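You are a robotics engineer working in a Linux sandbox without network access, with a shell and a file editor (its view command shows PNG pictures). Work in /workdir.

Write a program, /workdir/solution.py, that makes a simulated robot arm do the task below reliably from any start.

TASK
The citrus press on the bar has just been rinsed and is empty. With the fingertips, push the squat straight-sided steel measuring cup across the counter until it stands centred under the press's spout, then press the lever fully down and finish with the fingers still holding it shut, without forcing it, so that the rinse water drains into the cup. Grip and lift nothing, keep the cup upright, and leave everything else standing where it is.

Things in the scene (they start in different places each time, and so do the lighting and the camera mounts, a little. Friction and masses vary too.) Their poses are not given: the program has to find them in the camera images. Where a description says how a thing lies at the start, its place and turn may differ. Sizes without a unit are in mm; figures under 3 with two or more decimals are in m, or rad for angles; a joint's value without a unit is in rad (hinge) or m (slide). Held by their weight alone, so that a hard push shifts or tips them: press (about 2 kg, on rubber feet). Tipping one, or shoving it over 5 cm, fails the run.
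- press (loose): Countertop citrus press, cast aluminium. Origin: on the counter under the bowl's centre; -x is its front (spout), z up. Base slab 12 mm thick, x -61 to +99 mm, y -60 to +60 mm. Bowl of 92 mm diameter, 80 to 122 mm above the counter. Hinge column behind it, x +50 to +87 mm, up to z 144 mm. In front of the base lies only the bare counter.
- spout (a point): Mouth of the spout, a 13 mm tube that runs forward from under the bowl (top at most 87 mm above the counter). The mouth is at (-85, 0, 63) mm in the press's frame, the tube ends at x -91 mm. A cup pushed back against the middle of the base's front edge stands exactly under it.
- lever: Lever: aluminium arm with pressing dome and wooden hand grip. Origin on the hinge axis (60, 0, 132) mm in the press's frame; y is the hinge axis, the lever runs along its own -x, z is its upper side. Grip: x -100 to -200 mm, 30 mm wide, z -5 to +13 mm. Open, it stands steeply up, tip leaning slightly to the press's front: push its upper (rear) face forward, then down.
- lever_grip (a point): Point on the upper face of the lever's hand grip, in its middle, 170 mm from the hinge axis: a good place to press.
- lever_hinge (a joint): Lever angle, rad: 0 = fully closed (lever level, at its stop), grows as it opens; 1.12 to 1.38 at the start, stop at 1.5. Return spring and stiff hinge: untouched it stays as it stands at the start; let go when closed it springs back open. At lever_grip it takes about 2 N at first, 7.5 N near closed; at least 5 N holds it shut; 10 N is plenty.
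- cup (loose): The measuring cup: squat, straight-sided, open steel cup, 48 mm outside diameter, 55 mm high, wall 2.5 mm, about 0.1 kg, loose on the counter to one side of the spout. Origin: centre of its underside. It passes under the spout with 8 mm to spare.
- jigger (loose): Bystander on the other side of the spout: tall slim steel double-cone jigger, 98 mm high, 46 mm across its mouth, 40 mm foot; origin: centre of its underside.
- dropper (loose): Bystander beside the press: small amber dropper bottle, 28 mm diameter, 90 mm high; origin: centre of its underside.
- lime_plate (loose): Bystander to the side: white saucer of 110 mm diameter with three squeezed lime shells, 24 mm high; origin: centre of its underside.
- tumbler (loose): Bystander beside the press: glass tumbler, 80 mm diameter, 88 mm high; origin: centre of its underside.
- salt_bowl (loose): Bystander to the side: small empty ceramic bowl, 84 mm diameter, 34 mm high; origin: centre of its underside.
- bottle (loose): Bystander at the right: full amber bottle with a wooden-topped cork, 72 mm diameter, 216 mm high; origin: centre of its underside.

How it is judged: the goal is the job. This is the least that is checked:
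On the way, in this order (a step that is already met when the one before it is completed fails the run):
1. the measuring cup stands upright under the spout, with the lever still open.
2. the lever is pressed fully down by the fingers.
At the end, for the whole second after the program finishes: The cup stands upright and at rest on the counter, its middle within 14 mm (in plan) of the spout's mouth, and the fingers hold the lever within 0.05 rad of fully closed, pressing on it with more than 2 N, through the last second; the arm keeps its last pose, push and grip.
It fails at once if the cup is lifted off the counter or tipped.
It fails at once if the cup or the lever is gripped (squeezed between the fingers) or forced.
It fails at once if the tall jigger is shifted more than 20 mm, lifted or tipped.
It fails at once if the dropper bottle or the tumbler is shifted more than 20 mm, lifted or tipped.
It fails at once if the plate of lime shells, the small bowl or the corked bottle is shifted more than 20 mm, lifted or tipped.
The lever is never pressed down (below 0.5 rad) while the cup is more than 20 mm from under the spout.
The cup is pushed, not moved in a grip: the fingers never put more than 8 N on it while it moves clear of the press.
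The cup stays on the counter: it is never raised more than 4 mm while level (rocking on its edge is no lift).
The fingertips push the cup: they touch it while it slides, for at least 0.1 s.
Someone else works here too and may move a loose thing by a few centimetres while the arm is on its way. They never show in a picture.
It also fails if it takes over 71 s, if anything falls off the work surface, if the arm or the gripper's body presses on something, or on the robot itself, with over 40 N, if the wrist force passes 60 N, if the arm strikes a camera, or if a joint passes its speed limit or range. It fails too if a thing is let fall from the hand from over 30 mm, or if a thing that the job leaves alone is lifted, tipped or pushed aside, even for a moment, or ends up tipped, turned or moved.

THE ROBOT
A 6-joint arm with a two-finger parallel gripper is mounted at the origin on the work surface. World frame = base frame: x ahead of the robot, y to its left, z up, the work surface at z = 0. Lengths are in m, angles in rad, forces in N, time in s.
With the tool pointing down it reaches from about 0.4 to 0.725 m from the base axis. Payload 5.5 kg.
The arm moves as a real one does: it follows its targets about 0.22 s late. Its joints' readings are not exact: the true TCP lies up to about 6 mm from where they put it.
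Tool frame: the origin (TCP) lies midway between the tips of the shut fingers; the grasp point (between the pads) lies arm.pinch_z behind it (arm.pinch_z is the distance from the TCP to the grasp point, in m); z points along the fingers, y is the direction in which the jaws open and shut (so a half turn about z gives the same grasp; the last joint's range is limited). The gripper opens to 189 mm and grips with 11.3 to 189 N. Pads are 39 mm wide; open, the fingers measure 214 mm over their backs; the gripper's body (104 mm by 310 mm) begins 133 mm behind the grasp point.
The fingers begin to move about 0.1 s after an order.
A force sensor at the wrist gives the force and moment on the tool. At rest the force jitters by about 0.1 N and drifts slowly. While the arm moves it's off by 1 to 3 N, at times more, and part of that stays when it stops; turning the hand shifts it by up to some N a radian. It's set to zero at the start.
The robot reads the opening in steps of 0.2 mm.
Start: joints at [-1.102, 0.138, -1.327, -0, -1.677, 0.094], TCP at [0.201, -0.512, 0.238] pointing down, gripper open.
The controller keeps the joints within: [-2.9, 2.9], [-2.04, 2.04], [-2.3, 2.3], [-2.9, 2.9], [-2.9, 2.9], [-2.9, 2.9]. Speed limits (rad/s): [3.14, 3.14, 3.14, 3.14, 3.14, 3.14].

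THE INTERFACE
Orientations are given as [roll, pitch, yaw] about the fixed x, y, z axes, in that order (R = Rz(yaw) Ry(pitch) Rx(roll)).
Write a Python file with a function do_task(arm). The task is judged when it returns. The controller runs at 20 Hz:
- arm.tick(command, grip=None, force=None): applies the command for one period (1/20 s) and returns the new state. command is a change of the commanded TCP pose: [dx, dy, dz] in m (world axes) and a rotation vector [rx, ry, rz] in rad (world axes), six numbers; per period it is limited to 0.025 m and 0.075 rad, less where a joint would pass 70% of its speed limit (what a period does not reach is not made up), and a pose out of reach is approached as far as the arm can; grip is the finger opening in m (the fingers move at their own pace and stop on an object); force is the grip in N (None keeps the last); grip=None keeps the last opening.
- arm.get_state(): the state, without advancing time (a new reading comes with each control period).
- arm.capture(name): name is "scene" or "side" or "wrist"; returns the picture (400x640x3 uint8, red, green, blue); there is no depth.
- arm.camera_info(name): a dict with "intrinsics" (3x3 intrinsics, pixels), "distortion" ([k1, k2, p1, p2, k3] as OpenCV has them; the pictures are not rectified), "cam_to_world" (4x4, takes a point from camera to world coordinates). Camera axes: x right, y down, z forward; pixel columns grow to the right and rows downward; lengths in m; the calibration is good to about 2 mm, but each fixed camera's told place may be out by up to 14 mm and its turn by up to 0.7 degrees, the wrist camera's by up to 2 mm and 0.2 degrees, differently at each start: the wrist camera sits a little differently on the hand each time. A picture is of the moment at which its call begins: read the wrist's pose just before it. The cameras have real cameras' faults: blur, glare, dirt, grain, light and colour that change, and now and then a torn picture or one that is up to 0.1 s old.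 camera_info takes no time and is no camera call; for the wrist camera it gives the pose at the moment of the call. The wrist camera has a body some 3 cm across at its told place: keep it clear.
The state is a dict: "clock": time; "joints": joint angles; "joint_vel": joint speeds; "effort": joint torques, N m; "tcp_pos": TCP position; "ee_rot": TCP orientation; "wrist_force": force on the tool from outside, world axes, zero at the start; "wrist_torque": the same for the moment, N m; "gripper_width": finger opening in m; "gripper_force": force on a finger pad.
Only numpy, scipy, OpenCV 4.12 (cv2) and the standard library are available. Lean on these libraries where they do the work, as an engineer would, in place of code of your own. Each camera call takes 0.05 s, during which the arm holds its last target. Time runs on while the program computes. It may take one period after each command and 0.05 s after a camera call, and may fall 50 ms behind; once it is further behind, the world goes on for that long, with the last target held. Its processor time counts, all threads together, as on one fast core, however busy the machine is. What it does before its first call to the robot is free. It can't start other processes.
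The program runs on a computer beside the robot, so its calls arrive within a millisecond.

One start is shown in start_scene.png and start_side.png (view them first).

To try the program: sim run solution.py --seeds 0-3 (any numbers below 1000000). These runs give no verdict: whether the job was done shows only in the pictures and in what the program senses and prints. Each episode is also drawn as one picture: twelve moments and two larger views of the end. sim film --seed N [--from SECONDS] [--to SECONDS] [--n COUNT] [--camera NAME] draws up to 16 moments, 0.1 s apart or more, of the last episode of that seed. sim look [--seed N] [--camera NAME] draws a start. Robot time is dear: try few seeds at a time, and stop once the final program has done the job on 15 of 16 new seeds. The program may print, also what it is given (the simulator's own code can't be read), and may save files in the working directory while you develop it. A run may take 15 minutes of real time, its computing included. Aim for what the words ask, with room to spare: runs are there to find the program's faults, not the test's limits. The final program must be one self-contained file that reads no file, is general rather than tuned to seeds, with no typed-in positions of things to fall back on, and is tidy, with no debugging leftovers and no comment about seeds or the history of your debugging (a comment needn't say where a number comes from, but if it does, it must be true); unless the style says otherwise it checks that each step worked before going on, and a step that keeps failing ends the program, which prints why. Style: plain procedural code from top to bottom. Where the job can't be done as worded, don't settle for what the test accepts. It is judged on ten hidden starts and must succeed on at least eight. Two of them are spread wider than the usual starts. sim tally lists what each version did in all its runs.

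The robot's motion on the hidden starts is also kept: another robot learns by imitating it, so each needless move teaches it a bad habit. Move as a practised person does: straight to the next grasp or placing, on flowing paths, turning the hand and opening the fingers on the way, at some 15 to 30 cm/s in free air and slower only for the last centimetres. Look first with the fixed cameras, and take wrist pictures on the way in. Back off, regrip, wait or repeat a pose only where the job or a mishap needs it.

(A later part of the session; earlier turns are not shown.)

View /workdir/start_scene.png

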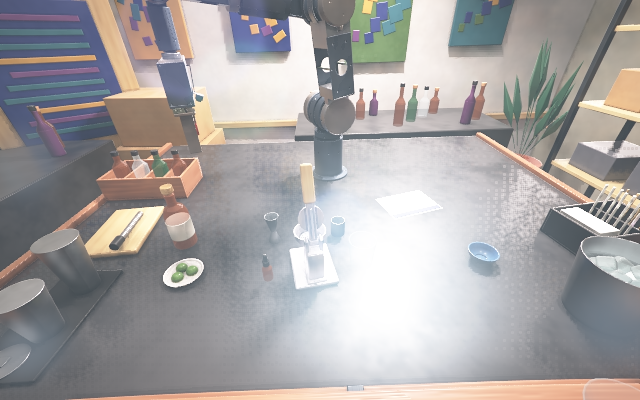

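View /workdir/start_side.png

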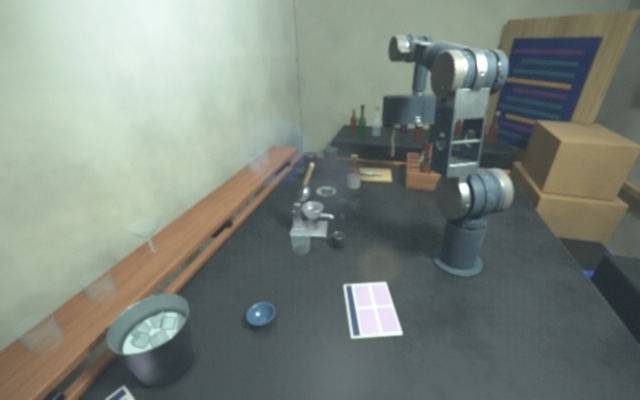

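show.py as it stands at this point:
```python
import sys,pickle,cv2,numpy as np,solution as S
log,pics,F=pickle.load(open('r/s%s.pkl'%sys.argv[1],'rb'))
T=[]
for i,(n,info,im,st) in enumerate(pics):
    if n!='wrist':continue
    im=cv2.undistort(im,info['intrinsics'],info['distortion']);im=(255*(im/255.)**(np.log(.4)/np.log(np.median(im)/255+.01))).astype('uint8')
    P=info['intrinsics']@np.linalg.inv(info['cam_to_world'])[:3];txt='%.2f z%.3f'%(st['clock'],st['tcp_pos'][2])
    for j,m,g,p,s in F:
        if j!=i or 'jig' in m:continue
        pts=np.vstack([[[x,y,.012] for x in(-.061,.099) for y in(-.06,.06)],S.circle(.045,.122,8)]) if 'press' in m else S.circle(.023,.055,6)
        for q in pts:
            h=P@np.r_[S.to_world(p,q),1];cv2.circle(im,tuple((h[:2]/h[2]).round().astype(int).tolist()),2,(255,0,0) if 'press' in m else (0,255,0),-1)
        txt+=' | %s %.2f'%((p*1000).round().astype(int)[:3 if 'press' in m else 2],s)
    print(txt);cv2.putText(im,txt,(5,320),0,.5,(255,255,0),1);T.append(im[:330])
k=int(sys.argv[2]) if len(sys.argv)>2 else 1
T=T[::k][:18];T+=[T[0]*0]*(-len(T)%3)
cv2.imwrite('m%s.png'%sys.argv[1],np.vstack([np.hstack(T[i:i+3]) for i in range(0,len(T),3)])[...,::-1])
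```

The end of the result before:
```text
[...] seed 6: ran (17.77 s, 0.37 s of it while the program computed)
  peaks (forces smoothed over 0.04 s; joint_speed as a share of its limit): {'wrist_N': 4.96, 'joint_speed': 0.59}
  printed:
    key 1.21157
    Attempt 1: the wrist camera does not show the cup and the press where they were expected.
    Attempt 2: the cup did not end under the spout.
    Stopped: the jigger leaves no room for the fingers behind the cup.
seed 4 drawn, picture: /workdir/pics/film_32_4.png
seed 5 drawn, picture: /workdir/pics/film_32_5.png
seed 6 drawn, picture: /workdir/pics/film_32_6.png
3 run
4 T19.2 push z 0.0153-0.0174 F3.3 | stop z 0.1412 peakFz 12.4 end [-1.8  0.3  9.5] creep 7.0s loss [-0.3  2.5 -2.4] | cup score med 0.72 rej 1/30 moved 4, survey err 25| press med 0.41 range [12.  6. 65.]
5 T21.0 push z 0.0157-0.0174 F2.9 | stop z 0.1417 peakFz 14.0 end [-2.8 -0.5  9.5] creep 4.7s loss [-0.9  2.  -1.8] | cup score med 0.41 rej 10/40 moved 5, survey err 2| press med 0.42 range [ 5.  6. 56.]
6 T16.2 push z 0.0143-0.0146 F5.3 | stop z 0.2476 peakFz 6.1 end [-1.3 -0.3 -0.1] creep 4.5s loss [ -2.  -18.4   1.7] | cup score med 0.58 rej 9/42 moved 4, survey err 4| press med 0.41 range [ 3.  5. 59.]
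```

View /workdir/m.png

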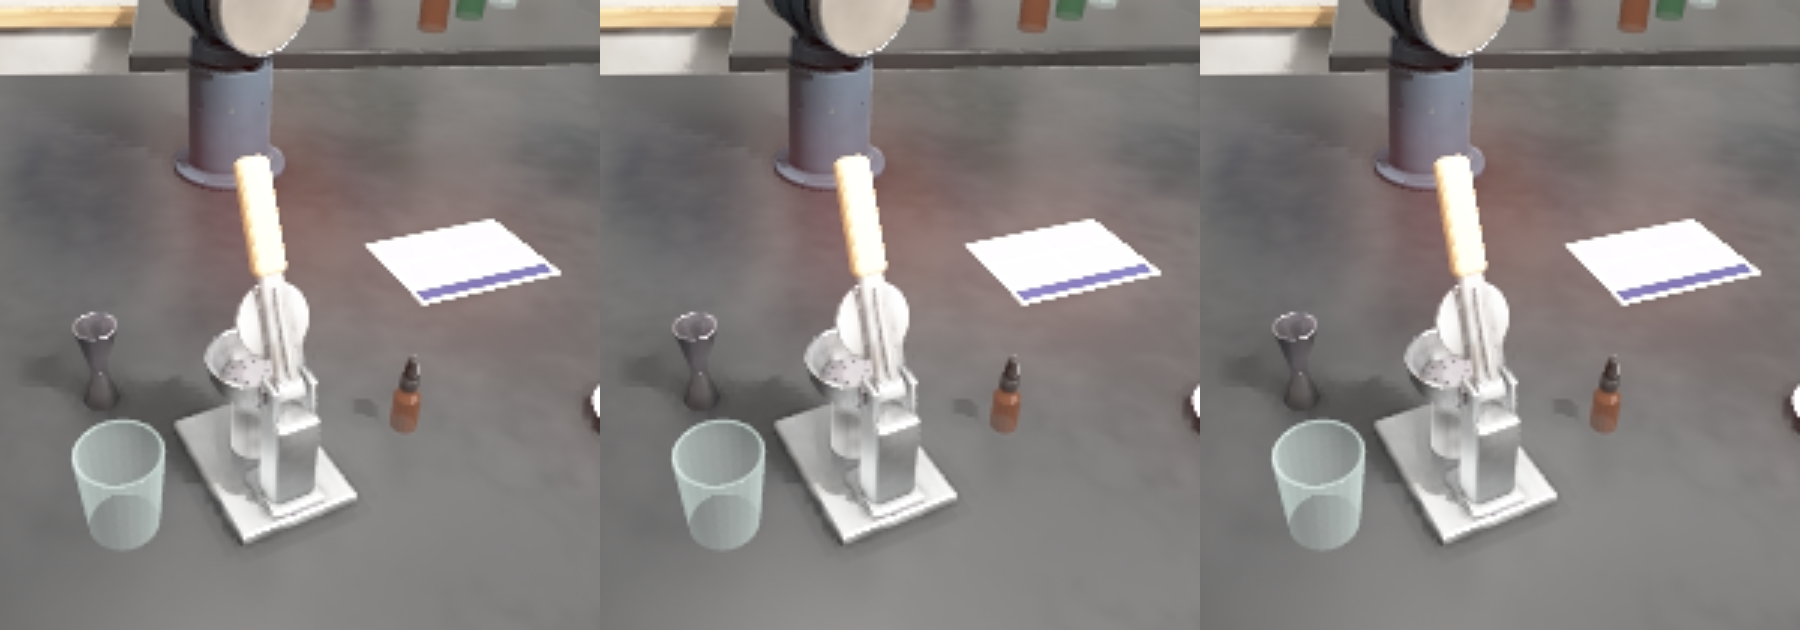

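```bash
cd /workdir; python3 show.py 5 2; python3 show.py 6 2; cat > tr.py <<'E'
import pickle,sys
log,_,_=pickle.load(open('r/s%s.pkl'%sys.argv[1],'rb'))
a,b,k=float(sys.argv[2]),float(sys.argv[3]),int(sys.argv[4])
for i,(c,s) in enumerate(log):
  if i%k==0 and a<s['clock']<b: print('%.2f'%s['clock'],c.round(4),s['tcp_pos'].round(4),s['wrist_force'].round(1),s['joints'].round(2),s['ee_rot'].round(2))
E
python3 tr.py 4 11.5 20 3;python3 tr.py 6 0 17 6
```

View /workdir/m5.png

View /workdir/m6.png

```text
3.43 z0.258 | [561 120 -78] 0.65 | [438 174] 0.11
3.63 z0.254 | [561 121 -62] 0.70 | [445 226] 0.38
3.83 z0.247 | [562 122 -94] 0.67 | [444 228] 0.38
4.03 z0.234 | [561 122 -94] 0.50 | [446 228] 0.40
4.23 z0.213 | [ 560  124 -102] 0.35 | [445 229] 0.62
4.43 z0.177 | [561 126 -94] 0.37 | [445 231] 0.59
4.63 z0.134 | [560 121 -79] 0.26 | [445 230] 0.54
4.83 z0.092 | [561 120 -86] 0.23 | [445 230] 0.48
5.03 z0.058 | [562 120 -77] 0.20 | [446 229] 0.41
5.23 z0.032 | [561 122 -94] 0.18 | [446 229] 0.46
5.43 z0.020 | [562 119 -79] 0.21 | [446 228] 0.43
5.63 z0.016 | [562 118 -87] 0.23 | [447 228] 0.41
5.83 z0.016 | [561 119 -94] 0.26 | [450 215] 0.37
6.03 z0.017 | [561 119 -94] 0.29 | [455 202] 0.40
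6.23 z0.017 | [561 120 -86] 0.37 | [458 186] 0.37
6.43 z0.017 | [561 120 -94] 0.39 | [463 171] 0.38
6.63 z0.017 | [561 120 -86] 0.45 | [466 156] 0.35
6.83 z0.018 | [ 561  120 -118] 0.43 | [469 140] 0.31
6.98 z0.018 | [561 120 -86] 0.40 | [459 170] 0.20
7.08 z0.018 | [561 120 -86] 0.38 | [472 129] 0.31
7.18 z0.018 | [562 120 -94] 0.37 | [502 156] 0.26
7.28 z0.018 | [562 120 -94] 0.38 | [503 155] 0.24
7.38 z0.017 | [562 120 -94] 0.37 | [502 156] 0.23
7.48 z0.017 | [562 120 -94] 0.37 | [473 128] 0.30
7.58 z0.017 | [562 120 -94] 0.37 | [473 128] 0.30
7.68 z0.017 | [562 120 -94] 0.37 | [474 128] 0.29
11.03 z0.251
11.08 z0.251
11.13 z0.251 | [563 121 -86] 0.76
11.18 z0.251 | [563 121 -86] 0.76 | [473 129] 0.60
11.23 z0.251 | [563 121 -86] 0.76 | [473 130] 0.61
11.28 z0.251 | [563 121 -86] 0.75 | [473 129] 0.60
11.53 z0.251 | [563 121 -86] 0.75 | [473 129] 0.58
11.78 z0.254 | [564 122 -94] 0.72 | [473 129] 0.59
12.03 z0.258 | [565 122 -94] 0.71 | [473 130] 0.63
12.28 z0.260 | [ 565  122 -103] 0.46 | [474 130] 0.66
12.53 z0.268 | [ 564  122 -111] 0.42 | [475 130] 0.63
12.78 z0.279 | [ 563  122 -103] 0.53 | [475 129] 0.61
13.03 z0.291 | [564 122 -86] 0.53 | [475 129] 0.61
13.28 z0.304 | [ 563  122 -111] 0.56 | [474 130] 0.63
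13.53 z0.314 | [564 122 -94] 0.60 | [476 130] 0.40
13.78 z0.314 | [564 120 -79] 0.46 | [474 128] 0.41
14.03 z0.311 | [563 120 -87] 0.52 | [475 128] 0.69
2.97 z0.260 | [ 571   23 -187] 0.04 | [428 -92] 0.65
3.17 z0.248 | [564  33 -19] 0.15 | [428 -93] 0.66
3.37 z0.226 | [566  31 -20] 0.23 | [428 -95] 0.67
3.57 z0.189 | [565  29  -4] 0.27 | [429 -95] 0.68
7.02 z0.251
7.07 z0.251
7.12 z0.251 | [565  30 -28] 0.63
7.17 z0.251 | [565  31 -28] 0.62 | [427 -93] 0.69
7.22 z0.250 | [565  30 -19] 0.62 | [427 -93] 0.70
7.27 z0.250 | [565  30 -23] 0.63 | [427 -93] 0.70
7.37 z0.250 | [565  30 -32] 0.63 | [427 -93] 0.71
7.57 z0.251 | [565  30 -23] 0.65 | [427 -93] 0.71
7.77 z0.251 | [564  31  17] 0.62 | [429 -96] 0.70
7.97 z0.252 | [565  31 -15] 0.60 | [427 -93] 0.69
8.17 z0.257 | [565  30 -23] 0.55 | [427 -94] 0.71
8.37 z0.259 | [564  30  -7] 0.55 | [427 -94] 0.72
8.57 z0.258 | [565  28 -31] 0.51 | [428 -94] 0.64
8.77 z0.248 | [565  28  -8] 0.53 | [428 -95] 0.64
8.97 z0.220 | [566  26 -23] 0.45 | [428 -95] 0.67
9.17 z0.180 | [565  26 -23] 0.30 | [428 -95] 0.67
9.37 z0.132 | [567  28 -32] 0.20 | [428 -95] 0.66
9.57 z0.089 | [567  28 -32] 0.16 | [428 -95] 0.59
9.77 z0.054 | [567  26 -47] 0.10 | [428 -94] 0.57
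9.97 z0.029 | [568  27 -64] 0.09 | [429 -94] 0.54
10.17 z0.018 | [566  30 -16] 0.10 | [431 -90] 0.41
10.37 z0.015 | [568  30 -16] 0.13 | [435 -81] 0.41
10.57 z0.014 | [568  30 -56] 0.18 | [440 -67] 0.46
10.77 z0.014 | [567  30 -39] 0.23 | [446 -51] 0.47
10.97 z0.014 | [567  28   1] 0.25 | [452 -37] 0.49
11.17 z0.015 | [567  30 -32] 0.33 | [458 -23] 0.45
11.37 z0.015 | [567  30 -40] 0.39 | [464  -8] 0.49
11.57 z0.015 | [567  30 -23] 0.44 | [470   8] 0.45
11.77 z0.014 | [567  30 -32] 0.45 | [476  24] 0.37
11.97 z0.015 | [566  29 -32] 0.40 | [482  38] 0.31
12.12 z0.014 | [567  30 -25] 0.39 | [483  47] 0.28
12.22 z0.015 | [566  29 -23] 0.42 | [483  50] 0.28
12.32 z0.015 | [566  29 -33] 0.42 | [484  51] 0.25
12.42 z0.015 | [566  29  -9] 0.41 | [524  54] 0.24
12.52 z0.015 | [566  29 -40] 0.40 | [524  54] 0.25
12.62 z0.015 | [566  29 -41] 0.40 | [524  53] 0.23
12.72 z0.015 | [566  29 -40] 0.41 | [484  52] 0.28
12.82 z0.015 | [566  29 -40] 0.41 | [484  52] 0.27
16.17 z0.248
16.22 z0.248
16.27 z0.248 | [565  30 -25] 0.60
16.32 z0.248 | [566  30 -33] 0.60 | [481  53] 0.59
16.37 z0.248 | [565  30 -25] 0.59 | [481  53] 0.57
16.42 z0.248 | [565  30 -29] 0.59 | [481  53] 0.59
11.52 [ 0.5566 -0.042   0.1568] [ 0.5597 -0.0451  0.1753] [-5.5  2.9  6.8] [ 0.01  0.17 -1.42 -0.   -1.56  1.83] [ 3.14 -0.   -1.82]
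11.67 [ 0.5559 -0.0418  0.1521] [ 0.5569 -0.0444  0.1639] [-5.8  3.6  7.3] [ 0.01  0.16 -1.45 -0.   -1.53  1.83] [ 3.14 -0.   -1.82]
11.82 [ 0.5558 -0.0418  0.1515] [ 0.5556 -0.0441  0.1572] [-6.1  3.1  7.6] [ 0.01  0.16 -1.47 -0.   -1.52  1.83] [ 3.14 -0.   -1.82]
11.97 [ 0.5558 -0.0418  0.151 ] [ 0.5551 -0.044   0.1545] [-6.2  2.9  8.4] [ 0.01  0.16 -1.47 -0.   -1.52  1.83] [ 3.14 -0.   -1.82]
12.12 [ 0.5557 -0.0417  0.1505] [ 0.555  -0.044   0.1534] [-6.1  2.9  8.1] [ 0.01  0.16 -1.48 -0.   -1.51  1.83] [ 3.14 -0.   -1.82]
12.27 [ 0.5556 -0.0417  0.1499] [ 0.5548 -0.0439  0.1528] [-6.1  3.1  8. ] [ 0.01  0.16 -1.48 -0.   -1.51  1.83] [ 3.14 -0.   -1.82]
12.42 [ 0.5555 -0.0417  0.1494] [ 0.5548 -0.0439  0.1522] [-6.4  2.8  8.2] [ 0.01  0.16 -1.48 -0.   -1.51  1.83] [ 3.14 -0.   -1.82]
12.57 [ 0.5555 -0.0416  0.1489] [ 0.5547 -0.0439  0.1517] [-6.3  2.7  8.2] [ 0.01  0.16 -1.48 -0.   -1.51  1.83] [ 3.14 -0.   -1.82]
12.72 [ 0.5554 -0.0416  0.1484] [ 0.5546 -0.0438  0.1511] [-6.5  2.7  8.3] [ 0.01  0.16 -1.48 -0.   -1.51  1.83] [ 3.14 -0.   -1.82]
12.87 [ 0.5553 -0.0416  0.1478] [ 0.5545 -0.0438  0.1506] [-6.2  2.4  8.2] [ 0.01  0.16 -1.48 -0.   -1.51  1.83] [ 3.14 -0.   -1.82]
13.02 [ 0.5552 -0.0415  0.1473] [ 0.5545 -0.0438  0.1501] [-6.3  2.5  8.4] [ 0.01  0.16 -1.48 -0.   -1.51  1.83] [ 3.14 -0.   -1.82]
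13.17 [ 0.5552 -0.0415  0.1468] [ 0.5544 -0.0438  0.1495] [-6.3  2.2  8.2] [ 0.01  0.16 -1.49 -0.   -1.5   1.83] [ 3.14 -0.   -1.82]
13.32 [ 0.5551 -0.0415  0.1463] [ 0.5543 -0.0438  0.149 ] [-6.4  2.3  8.6] [ 0.01  0.16 -1.49 -0.   -1.5   1.83] [ 3.14 -0.   -1.82]
13.47 [ 0.555  -0.0415  0.1457] [ 0.5543 -0.0437  0.1485] [-6.1  2.   8.4] [ 0.01  0.16 -1.49 -0.   -1.5   1.83] [ 3.14 -0.   -1.82]
13.62 [ 0.5549 -0.0414  0.1452] [ 0.5542 -0.0437  0.148 ] [-6.3  2.1  8.1] [ 0.01  0.16 -1.49 -0.   -1.5   1.83] [ 3.14 -0.   -1.82]
13.77 [ 0.5549 -0.0414  0.1447] [ 0.5541 -0.0437  0.1475] [-6.4  1.8  8.1] [ 0.01  0.16 -1.49 -0.   -1.5   1.83] [ 3.14 -0.   -1.82]
13.92 [ 0.5548 -0.0414  0.1442] [ 0.5541 -0.0437  0.1469] [-6.   1.8  8.1] [ 0.01  0.16 -1.49 -0.   -1.5   1.83] [ 3.14 -0.   -1.82]
14.07 [ 0.5547 -0.0414  0.1436] [ 0.554  -0.0437  0.1464] [-5.7  1.8  8.1] [ 0.01  0.16 -1.49 -0.   -1.5   1.83] [ 3.14 -0.   -1.82]
14.22 [ 0.5547 -0.0413  0.1431] [ 0.5539 -0.0436  0.1459] [-6.   1.6  8.1] [ 0.01  0.16 -1.49 -0.   -1.5   1.83] [ 3.14 -0.   -1.82]
14.37 [ 0.5546 -0.0413  0.1426] [ 0.5539 -0.0436  0.1454] [-5.9  1.5  8.2] [ 0.01  0.16 -1.49 -0.   -1.5   1.83] [ 3.14 -0.   -1.82]
14.52 [ 0.5545 -0.0413  0.1421] [ 0.5538 -0.0436  0.1448] [-5.9  1.4  8.3] [ 0.01  0.16 -1.5  -0.   -1.5   1.83] [ 3.14 -0.   -1.82]
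14.67 [ 0.5544 -0.0413  0.1415] [ 0.5538 -0.0436  0.1443] [-5.7  1.6  8.1] [ 0.01  0.15 -1.5  -0.   -1.49  1.83] [ 3.14 -0.   -1.82]
14.82 [ 0.5544 -0.0413  0.141 ] [ 0.5537 -0.0436  0.1438] [-5.8  1.1  8.1] [ 0.01  0.15 -1.5  -0.   -1.49  1.83] [ 3.14 -0.   -1.82]
14.97 [ 0.5543 -0.0413  0.1405] [ 0.5536 -0.0436  0.1433] [-5.8  1.3  8.1] [ 0.01  0.15 -1.5  -0.   -1.49  1.83] [ 3.14 -0.   -1.82]
15.12 [ 0.5542 -0.0412  0.14  ] [ 0.5536 -0.0436  0.1427] [-5.7  1.1  8. ] [ 0.01  0.15 -1.5  -0.   -1.49  1.83] [ 3.14 -0.   -1.82]
15.27 [ 0.5542 -0.0412  0.1394] [ 0.5535 -0.0435  0.1422] [-5.6  0.9  8.1] [ 0.01  0.15 -1.5  -0.   -1.49  1.83] [ 3.14 -0.   -1.82]
15.42 [ 0.5541 -0.0412  0.1389] [ 0.5535 -0.0435  0.1417] [-5.6  0.9  8.4] [ 0.01  0.15 -1.5  -0.   -1.49  1.83] [ 3.14 -0.   -1.82]
15.57 [ 0.554  -0.0412  0.1384] [ 0.5535 -0.0435  0.1412] [-6.3  1.  10.7] [ 0.01  0.15 -1.5  -0.   -1.49  1.83] [ 3.14 -0.   -1.82]
15.72 [ 0.554  -0.0412  0.1394] [ 0.5535 -0.0435  0.1412] [-5.9  0.8 10.4] [ 0.01  0.15 -1.5  -0.   -1.49  1.83] [ 3.14 -0.   -1.82]
15.87 [ 0.5539 -0.0412  0.1394] [ 0.5535 -0.0435  0.1412] [-5.3  0.6  8. ] [ 0.01  0.15 -1.5  -0.   -1.49  1.83] [ 3.14 -0.   -1.82]
16.02 [ 0.5539 -0.0412  0.1393] [ 0.5535 -0.0435  0.1413] [-4.6  0.3  5.9] [ 0.01  0.15 -1.5  -0.   -1.49  1.83] [ 3.14 -0.   -1.82]
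16.17 [ 0.5538 -0.0412  0.1392] [ 0.5535 -0.0435  0.1413] [-4.7  0.4  5.9] [ 0.01  0.15 -1.5  -0.   -1.49  1.83] [ 3.14 -0.   -1.82]
16.32 [ 0.5537 -0.0412  0.1391] [ 0.5535 -0.0435  0.1414] [-4.8  0.2  5.7] [ 0.01  0.15 -1.5  -0.   -1.49  1.83] [ 3.14 -0.   -1.82]
16.47 [ 0.5537 -0.0412  0.139 ] [ 0.5535 -0.0435  0.1414] [-4.   0.2  8.1] [ 0.01  0.15 -1.5  -0.   -1.49  1.83] [ 3.14 -0.   -1.82]
16.62 [ 0.5536 -0.0412  0.139 ] [ 0.5535 -0.0435  0.1412] [-3.9  0.5  8.5] [ 0.01  0.15 -1.5  -0.   -1.49  1.83] [ 3.14 -0.   -1.82]
16.77 [ 0.5536 -0.0412  0.1389] [ 0.5535 -0.0435  0.1412] [-3.6  0.6  9. ] [ 0.01  0.15 -1.51 -0.   -1.49  1.83] [ 3.14 -0.   -1.82]
16.92 [ 0.5535 -0.0412  0.1389] [ 0.5534 -0.0435  0.1412] [-3.6  0.6  9.2] [ 0.01  0.15 -1.51 -0.   -1.49  1.83] [ 3.14 -0.   -1.82]
17.07 [ 0.5535 -0.0411  0.1389] [ 0.5534 -0.0435  0.1412] [-3.5  0.7  9.2] [ 0.01  0.15 -1.51 -0.   -1.49  1.83] [ 3.14 -0.   -1.82]
17.22 [ 0.5535 -0.0411  0.1389] [ 0.5534 -0.0435  0.1412] [-3.4  0.6  9.3] [ 0.01  0.15 -1.51 -0.   -1.49  1.83] [ 3.14 -0.   -1.82]
17.37 [ 0.5534 -0.0411  0.1389] [ 0.5534 -0.0435  0.1412] [-3.2  0.6  9.2] [ 0.01  0.15 -1.51 -0.   -1.49  1.83] [ 3.14 -0.   -1.82]
17.52 [ 0.5534 -0.0411  0.1389] [ 0.5534 -0.0435  0.1412] [-3.   0.6  9.3] [ 0.01  0.15 -1.51 -0.   -1.49  1.83] [ 3.14 -0.   -1.82]
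17.67 [ 0.5533 -0.0411  0.1389] [ 0.5534 -0.0435  0.1412] [-2.7  0.7  9.2] [ 0.01  0.15 -1.51 -0.   -1.49  1.83] [ 3.14 -0.   -1.82]
17.82 [ 0.5533 -0.0411  0.1389] [ 0.5534 -0.0435  0.1412] [-2.7  0.5  9.2] [ 0.01  0.15 -1.51 -0.   -1.49  1.83] [ 3.14 -0.   -1.82]
17.97 [ 0.5533 -0.0411  0.1389] [ 0.5534 -0.0435  0.1412] [-2.7  0.5  9.4] [ 0.01  0.15 -1.51 -0.   -1.49  1.83] [ 3.14 -0.   -1.82]
18.12 [ 0.5533 -0.0411  0.1388] [ 0.5534 -0.0435  0.1412] [-2.4  0.5  9.2] [ 0.01  0.15 -1.51 -0.   -1.49  1.83] [ 3.14 -0.   -1.82]
18.27 [ 0.5532 -0.0411  0.1388] [ 0.5534 -0.0435  0.1412] [-2.3  0.4  9.2] [ 0.01  0.15 -1.51 -0.   -1.49  1.83] [ 3.14 -0.   -1.82]
18.42 [ 0.5532 -0.0411  0.1388] [ 0.5534 -0.0435  0.1412] [-2.3  0.5  9.3] [ 0.01  0.15 -1.51 -0.   -1.49  1.83] [ 3.14 -0.   -1.82]
18.57 [ 0.5532 -0.0411  0.1388] [ 0.5534 -0.0435  0.1412] [-2.1  0.4  9.3] [ 0.01  0.15 -1.51 -0.   -1.49  1.83] [ 3.14 -0.   -1.82]
18.72 [ 0.5531 -0.0411  0.1388] [ 0.5534 -0.0435  0.1412] [-2.1  0.5  9.4] [ 0.01  0.15 -1.51 -0.   -1.49  1.83] [ 3.14 -0.   -1.82]
18.87 [ 0.5531 -0.0411  0.1388] [ 0.5534 -0.0435  0.1412] [-1.9  0.4  9.4] [ 0.01  0.15 -1.51 -0.   -1.49  1.83] [ 3.14 -0.   -1.82]
19.02 [ 0.5531 -0.0411  0.1388] [ 0.5534 -0.0435  0.1412] [-1.9  0.3  9.4] [ 0.01  0.15 -1.51 -0.   -1.49  1.83] [ 3.14 -0.   -1.82]
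19.17 [ 0.5531 -0.0411  0.1388] [ 0.5534 -0.0435  0.1412] [-1.8  0.4  9.5] [ 0.01  0.15 -1.51 -0.   -1.49  1.83] [ 3.14 -0.   -1.82]
0.72 [ 0.2023 -0.5096  0.2385] [ 0.2013 -0.5116  0.238 ] [0.1 0.1 0.2] [-1.1   0.14 -1.33  0.   -1.68  0.09] [-3.14  0.   -1.2 ]
1.02 [ 0.2105 -0.4916  0.2427] [ 0.204  -0.5057  0.2405] [-0.1 -0.2 -0. ] [-1.09  0.11 -1.35  0.   -1.67  0.04] [-3.14 -0.01 -1.14]
1.32 [ 0.2267 -0.4563  0.2502] [ 0.2133 -0.4829  0.2465] [ 0.9 -0.2  0.4] [-1.06  0.03 -1.43  0.   -1.65 -0.13] [ 3.14 -0.04 -0.93]
1.62 [ 0.2446 -0.4173  0.2572] [ 0.2302 -0.4466  0.2541] [-2.4 -1.1  0.6] [-1.02 -0.08 -1.52  0.03 -1.63 -0.39] [ 3.14 -0.08 -0.62]
1.92 [ 0.2633 -0.3769  0.2625] [ 0.249  -0.4086  0.2605] [-0.8  1.  -0.4] [-1.   -0.17 -1.59  0.08 -1.62 -0.68] [ 3.14 -0.13 -0.31]
2.22 [ 0.2831 -0.3344  0.2653] [ 0.2687 -0.3686  0.2649] [-0.  -0.2 -1.7] [-0.98 -0.23 -1.63  0.14 -1.64 -0.97] [ 3.14 -0.18  0.01]
2.52 [ 0.3045 -0.2895  0.2641] [ 0.2891 -0.3255  0.2664] [ 0.2 -1.8  0.9] [-0.95 -0.25 -1.64  0.21 -1.68 -1.24] [ 3.14 -0.22  0.31]
2.82 [ 0.3286 -0.2414  0.2549] [ 0.3118 -0.2798  0.2646] [-2.2 -1.9  2. ] [-0.9  -0.25 -1.65  0.26 -1.72 -1.46] [ 3.13 -0.26  0.6 ]
3.17 [ 0.3591 -0.1869  0.2202] [ 0.3393 -0.2249  0.2484] [-2.8 -0.3  2.4] [-0.79 -0.23 -1.67  0.29 -1.73 -1.65] [ 3.13 -0.28  0.9 ]
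3.57 [ 0.3889 -0.1628  0.1312] [ 0.3756 -0.173   0.1894] [-2.3 -2.1  1.9] [-0.62 -0.2  -1.76  0.27 -1.62 -1.73] [ 3.14 -0.27  1.12]
3.92 [ 0.3906 -0.1708  0.1049] [ 0.3935 -0.1639  0.1153] [-0.2  0.7 -3.6] [-0.53 -0.16 -1.87  0.23 -1.46 -1.72] [ 3.14 -0.23  1.16]
4.22 [ 0.3825 -0.1893  0.1509] [ 0.3863 -0.1749  0.1152] [-1.6 -0.2 -2.4] [-0.55 -0.15 -1.86  0.22 -1.47 -1.74] [-3.14 -0.22  1.16]
4.52 [ 0.3802 -0.1945  0.228 ] [ 0.3814 -0.1901  0.1722] [-2.5 -2.6 -0.6] [-0.58 -0.15 -1.74  0.22 -1.59 -1.75] [-3.14 -0.22  1.16]
4.82 [ 0.382  -0.1617  0.2698] [ 0.379  -0.1915  0.2435] [-0.3 -3.3  2.6] [-0.59 -0.16 -1.6   0.22 -1.73 -1.69] [-3.14 -0.22  1.13]
5.12 [ 0.385  -0.1068  0.2699] [ 0.3819 -0.15    0.2705] [ 0.6 -2.3 -0.4] [-0.51 -0.28 -1.65  0.23 -1.73 -1.38] [ 3.14 -0.23  0.91]
5.42 [ 0.388  -0.0524  0.2688] [ 0.3866 -0.0922  0.2724] [-0.7 -2.  -0.9] [-0.36 -0.44 -1.78  0.21 -1.67 -0.96] [ 3.14 -0.25  0.64]
5.72 [ 0.3905 -0.008   0.2658] [ 0.3891 -0.0402  0.2705] [-1.6  0.3  1.1] [-0.13 -0.58 -1.88  0.13 -1.6  -0.48] [ 3.14 -0.27  0.38]
6.02 [0.3921 0.022  0.2608] [ 3.910e-01 -2.000e-04  2.667e-01] [-2.1 -0.6 -0.2] [ 0.11 -0.65 -1.95  0.02 -1.56 -0.06] [ 3.14 -0.28  0.18]
6.32 [0.3929 0.0369 0.2534] [0.3925 0.0255 0.2611] [-1.1  0.9 -0.2] [ 0.28 -0.67 -1.98 -0.07 -1.54  0.23] [ 3.14 -0.29  0.05]
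6.62 [0.393  0.0382 0.25  ] [0.3932 0.0359 0.2538] [-1.  -0.5 -0.8] [ 0.35 -0.68 -2.01 -0.1  -1.53  0.34] [ 3.14 -0.3  -0.01]
6.92 [0.393  0.0382 0.25  ] [0.393  0.0377 0.2509] [-1.1 -0.3 -0. ] [ 0.36 -0.68 -2.02 -0.11 -1.52  0.36] [ 3.14 -0.3  -0.01]
7.57 [0.391  0.0264 0.2532] [0.3933 0.0345 0.2514] [-1.1 -0.7 -0.1] [ 0.35 -0.68 -2.02 -0.11 -1.52  0.33] [ 3.14 -0.3   0.01]
7.97 [ 0.3825 -0.0231  0.2638] [0.3872 0.0075 0.2521] [-1.1 -0.2 -1. ] [ 0.14 -0.7  -2.01  0.01 -1.53 -0.06] [ 3.14 -0.3   0.2 ]
8.37 [ 0.3724 -0.0885  0.2653] [ 0.3783 -0.0384  0.2592] [-2.6 -0.1  0.8] [-0.22 -0.62 -1.93  0.2  -1.6  -0.7 ] [ 3.14 -0.31  0.51]
8.77 [ 0.3717 -0.1536  0.2202] [ 0.3709 -0.1004  0.2478] [-2.8 -0.3  3.6] [-0.51 -0.42 -1.81  0.3  -1.68 -1.32] [-3.14 -0.31  0.85]
9.17 [ 0.3927 -0.165   0.1231] [ 0.385  -0.1429  0.1802] [-2.7 -2.3  3.6] [-0.54 -0.27 -1.83  0.26 -1.57 -1.58] [ 3.13 -0.26  1.05]
9.57 [ 0.402  -0.1596  0.0472] [ 0.4014 -0.1454  0.0892] [-1.5 -1.   0.3] [-0.46 -0.21 -1.96  0.21 -1.37 -1.58] [ 3.12 -0.21  1.07]
9.97 [ 0.4104 -0.1404  0.0163] [ 0.409  -0.1347  0.0292] [-2.3 -2.  -1.5] [-0.41 -0.16 -2.04  0.2  -1.23 -1.55] [ 3.12 -0.2   1.07]
10.37 [ 0.4203 -0.1152  0.0163] [ 0.4161 -0.1148  0.0151] [-2.8 -2.1  0. ] [-0.37 -0.15 -2.06  0.21 -1.2  -1.51] [ 3.13 -0.2   1.08]
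10.77 [ 0.4319 -0.0858  0.0163] [ 0.4277 -0.0845  0.0143] [-2.4 -2.8 -0.5] [-0.33 -0.15 -2.07  0.25 -1.19 -1.49] [ 3.13 -0.23  1.07]
11.17 [ 0.4437 -0.056   0.0163] [ 0.4398 -0.0548  0.0148] [-0.4 -2.2 -0. ] [-0.29 -0.15 -2.07  0.28 -1.17 -1.46] [ 3.14 -0.27  1.07]
11.57 [ 0.4567 -0.0231  0.0163] [ 0.452  -0.0244  0.0147] [-2.1 -2.4 -0.3] [-0.25 -0.14 -2.07  0.32 -1.16 -1.44] [ 3.14 -0.3   1.07]
11.97 [ 0.4649 -0.0015  0.0163] [0.464  0.0077 0.0145] [-1.7 -1.9 -0.1] [-0.2  -0.14 -2.07  0.35 -1.13 -1.4 ] [-3.14 -0.33  1.06]
12.52 [ 0.465  -0.0013  0.0163] [0.4677 0.0173 0.0146] [-2.2 -1.7 -0.3] [-0.19 -0.14 -2.07  0.36 -1.13 -1.39] [-3.14 -0.34  1.06]
13.02 [ 0.4628 -0.0065  0.0206] [0.4677 0.0174 0.0146] [-2.  -1.7 -0.3] [-0.19 -0.14 -2.07  0.36 -1.12 -1.39] [-3.14 -0.34  1.06]
13.32 [ 0.4559 -0.0235  0.0602] [0.4589 0.0098 0.0242] [-1.8 -2.2 -3.5] [-0.22 -0.16 -2.07  0.36 -1.16 -1.4 ] [-3.13 -0.34  1.05]
13.62 [ 0.4523 -0.0323  0.1353] [ 0.4562 -0.0042  0.0786] [-1.4 -0.5 -1.8] [-0.25 -0.21 -2.    0.35 -1.29 -1.4 ] [-3.13 -0.35  1.06]
13.92 [ 0.4517 -0.0337  0.2133] [ 0.4546 -0.0104  0.1537] [-1.9 -1.9 -0.7] [-0.27 -0.24 -1.88  0.34 -1.44 -1.36] [-3.13 -0.35  1.06]
14.22 [ 0.4432 -0.0245  0.2689] [ 0.4536 -0.0117  0.2304] [-0.1 -2.9  3.4] [-0.27 -0.26 -1.74  0.34 -1.58 -1.29] [-3.13 -0.35  1.04]
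14.52 [ 0.4239 -0.0037  0.2692] [0.4403 0.0021 0.2679] [-1.8 -0.5  2. ] [-0.18 -0.4  -1.77  0.27 -1.58 -0.93] [-3.14 -0.33  0.78]
14.82 [0.4067 0.0148 0.2673] [0.4202 0.0226 0.2691] [-2.  -0.4 -0.1] [ 0.03 -0.56 -1.89  0.13 -1.53 -0.39] [-3.14 -0.31  0.44]
15.12 [0.3946 0.0278 0.2629] [0.4058 0.0394 0.2665] [-1.   0.2  0.5] [ 0.25 -0.64 -1.95 -0.03 -1.53  0.1 ] [-3.14 -0.3   0.15]
15.42 [0.3877 0.0352 0.2556] [0.3961 0.051  0.2614] [-0.9  0.8  0. ] [ 0.41 -0.65 -1.98 -0.12 -1.54  0.44] [-3.14 -0.3  -0.05]
15.72 [0.3864 0.0366 0.2493] [0.3909 0.0563 0.254 ] [-1.1  0.9  0.2] [ 0.48 -0.65 -2.   -0.17 -1.55  0.61] [-3.14 -0.29 -0.15]
16.02 [0.3864 0.0366 0.2493] [0.3885 0.0551 0.2482] [-1.1 -0.4 -0.2] [ 0.49 -0.65 -2.01 -0.18 -1.55  0.64] [ 3.14 -0.29 -0.16]
```

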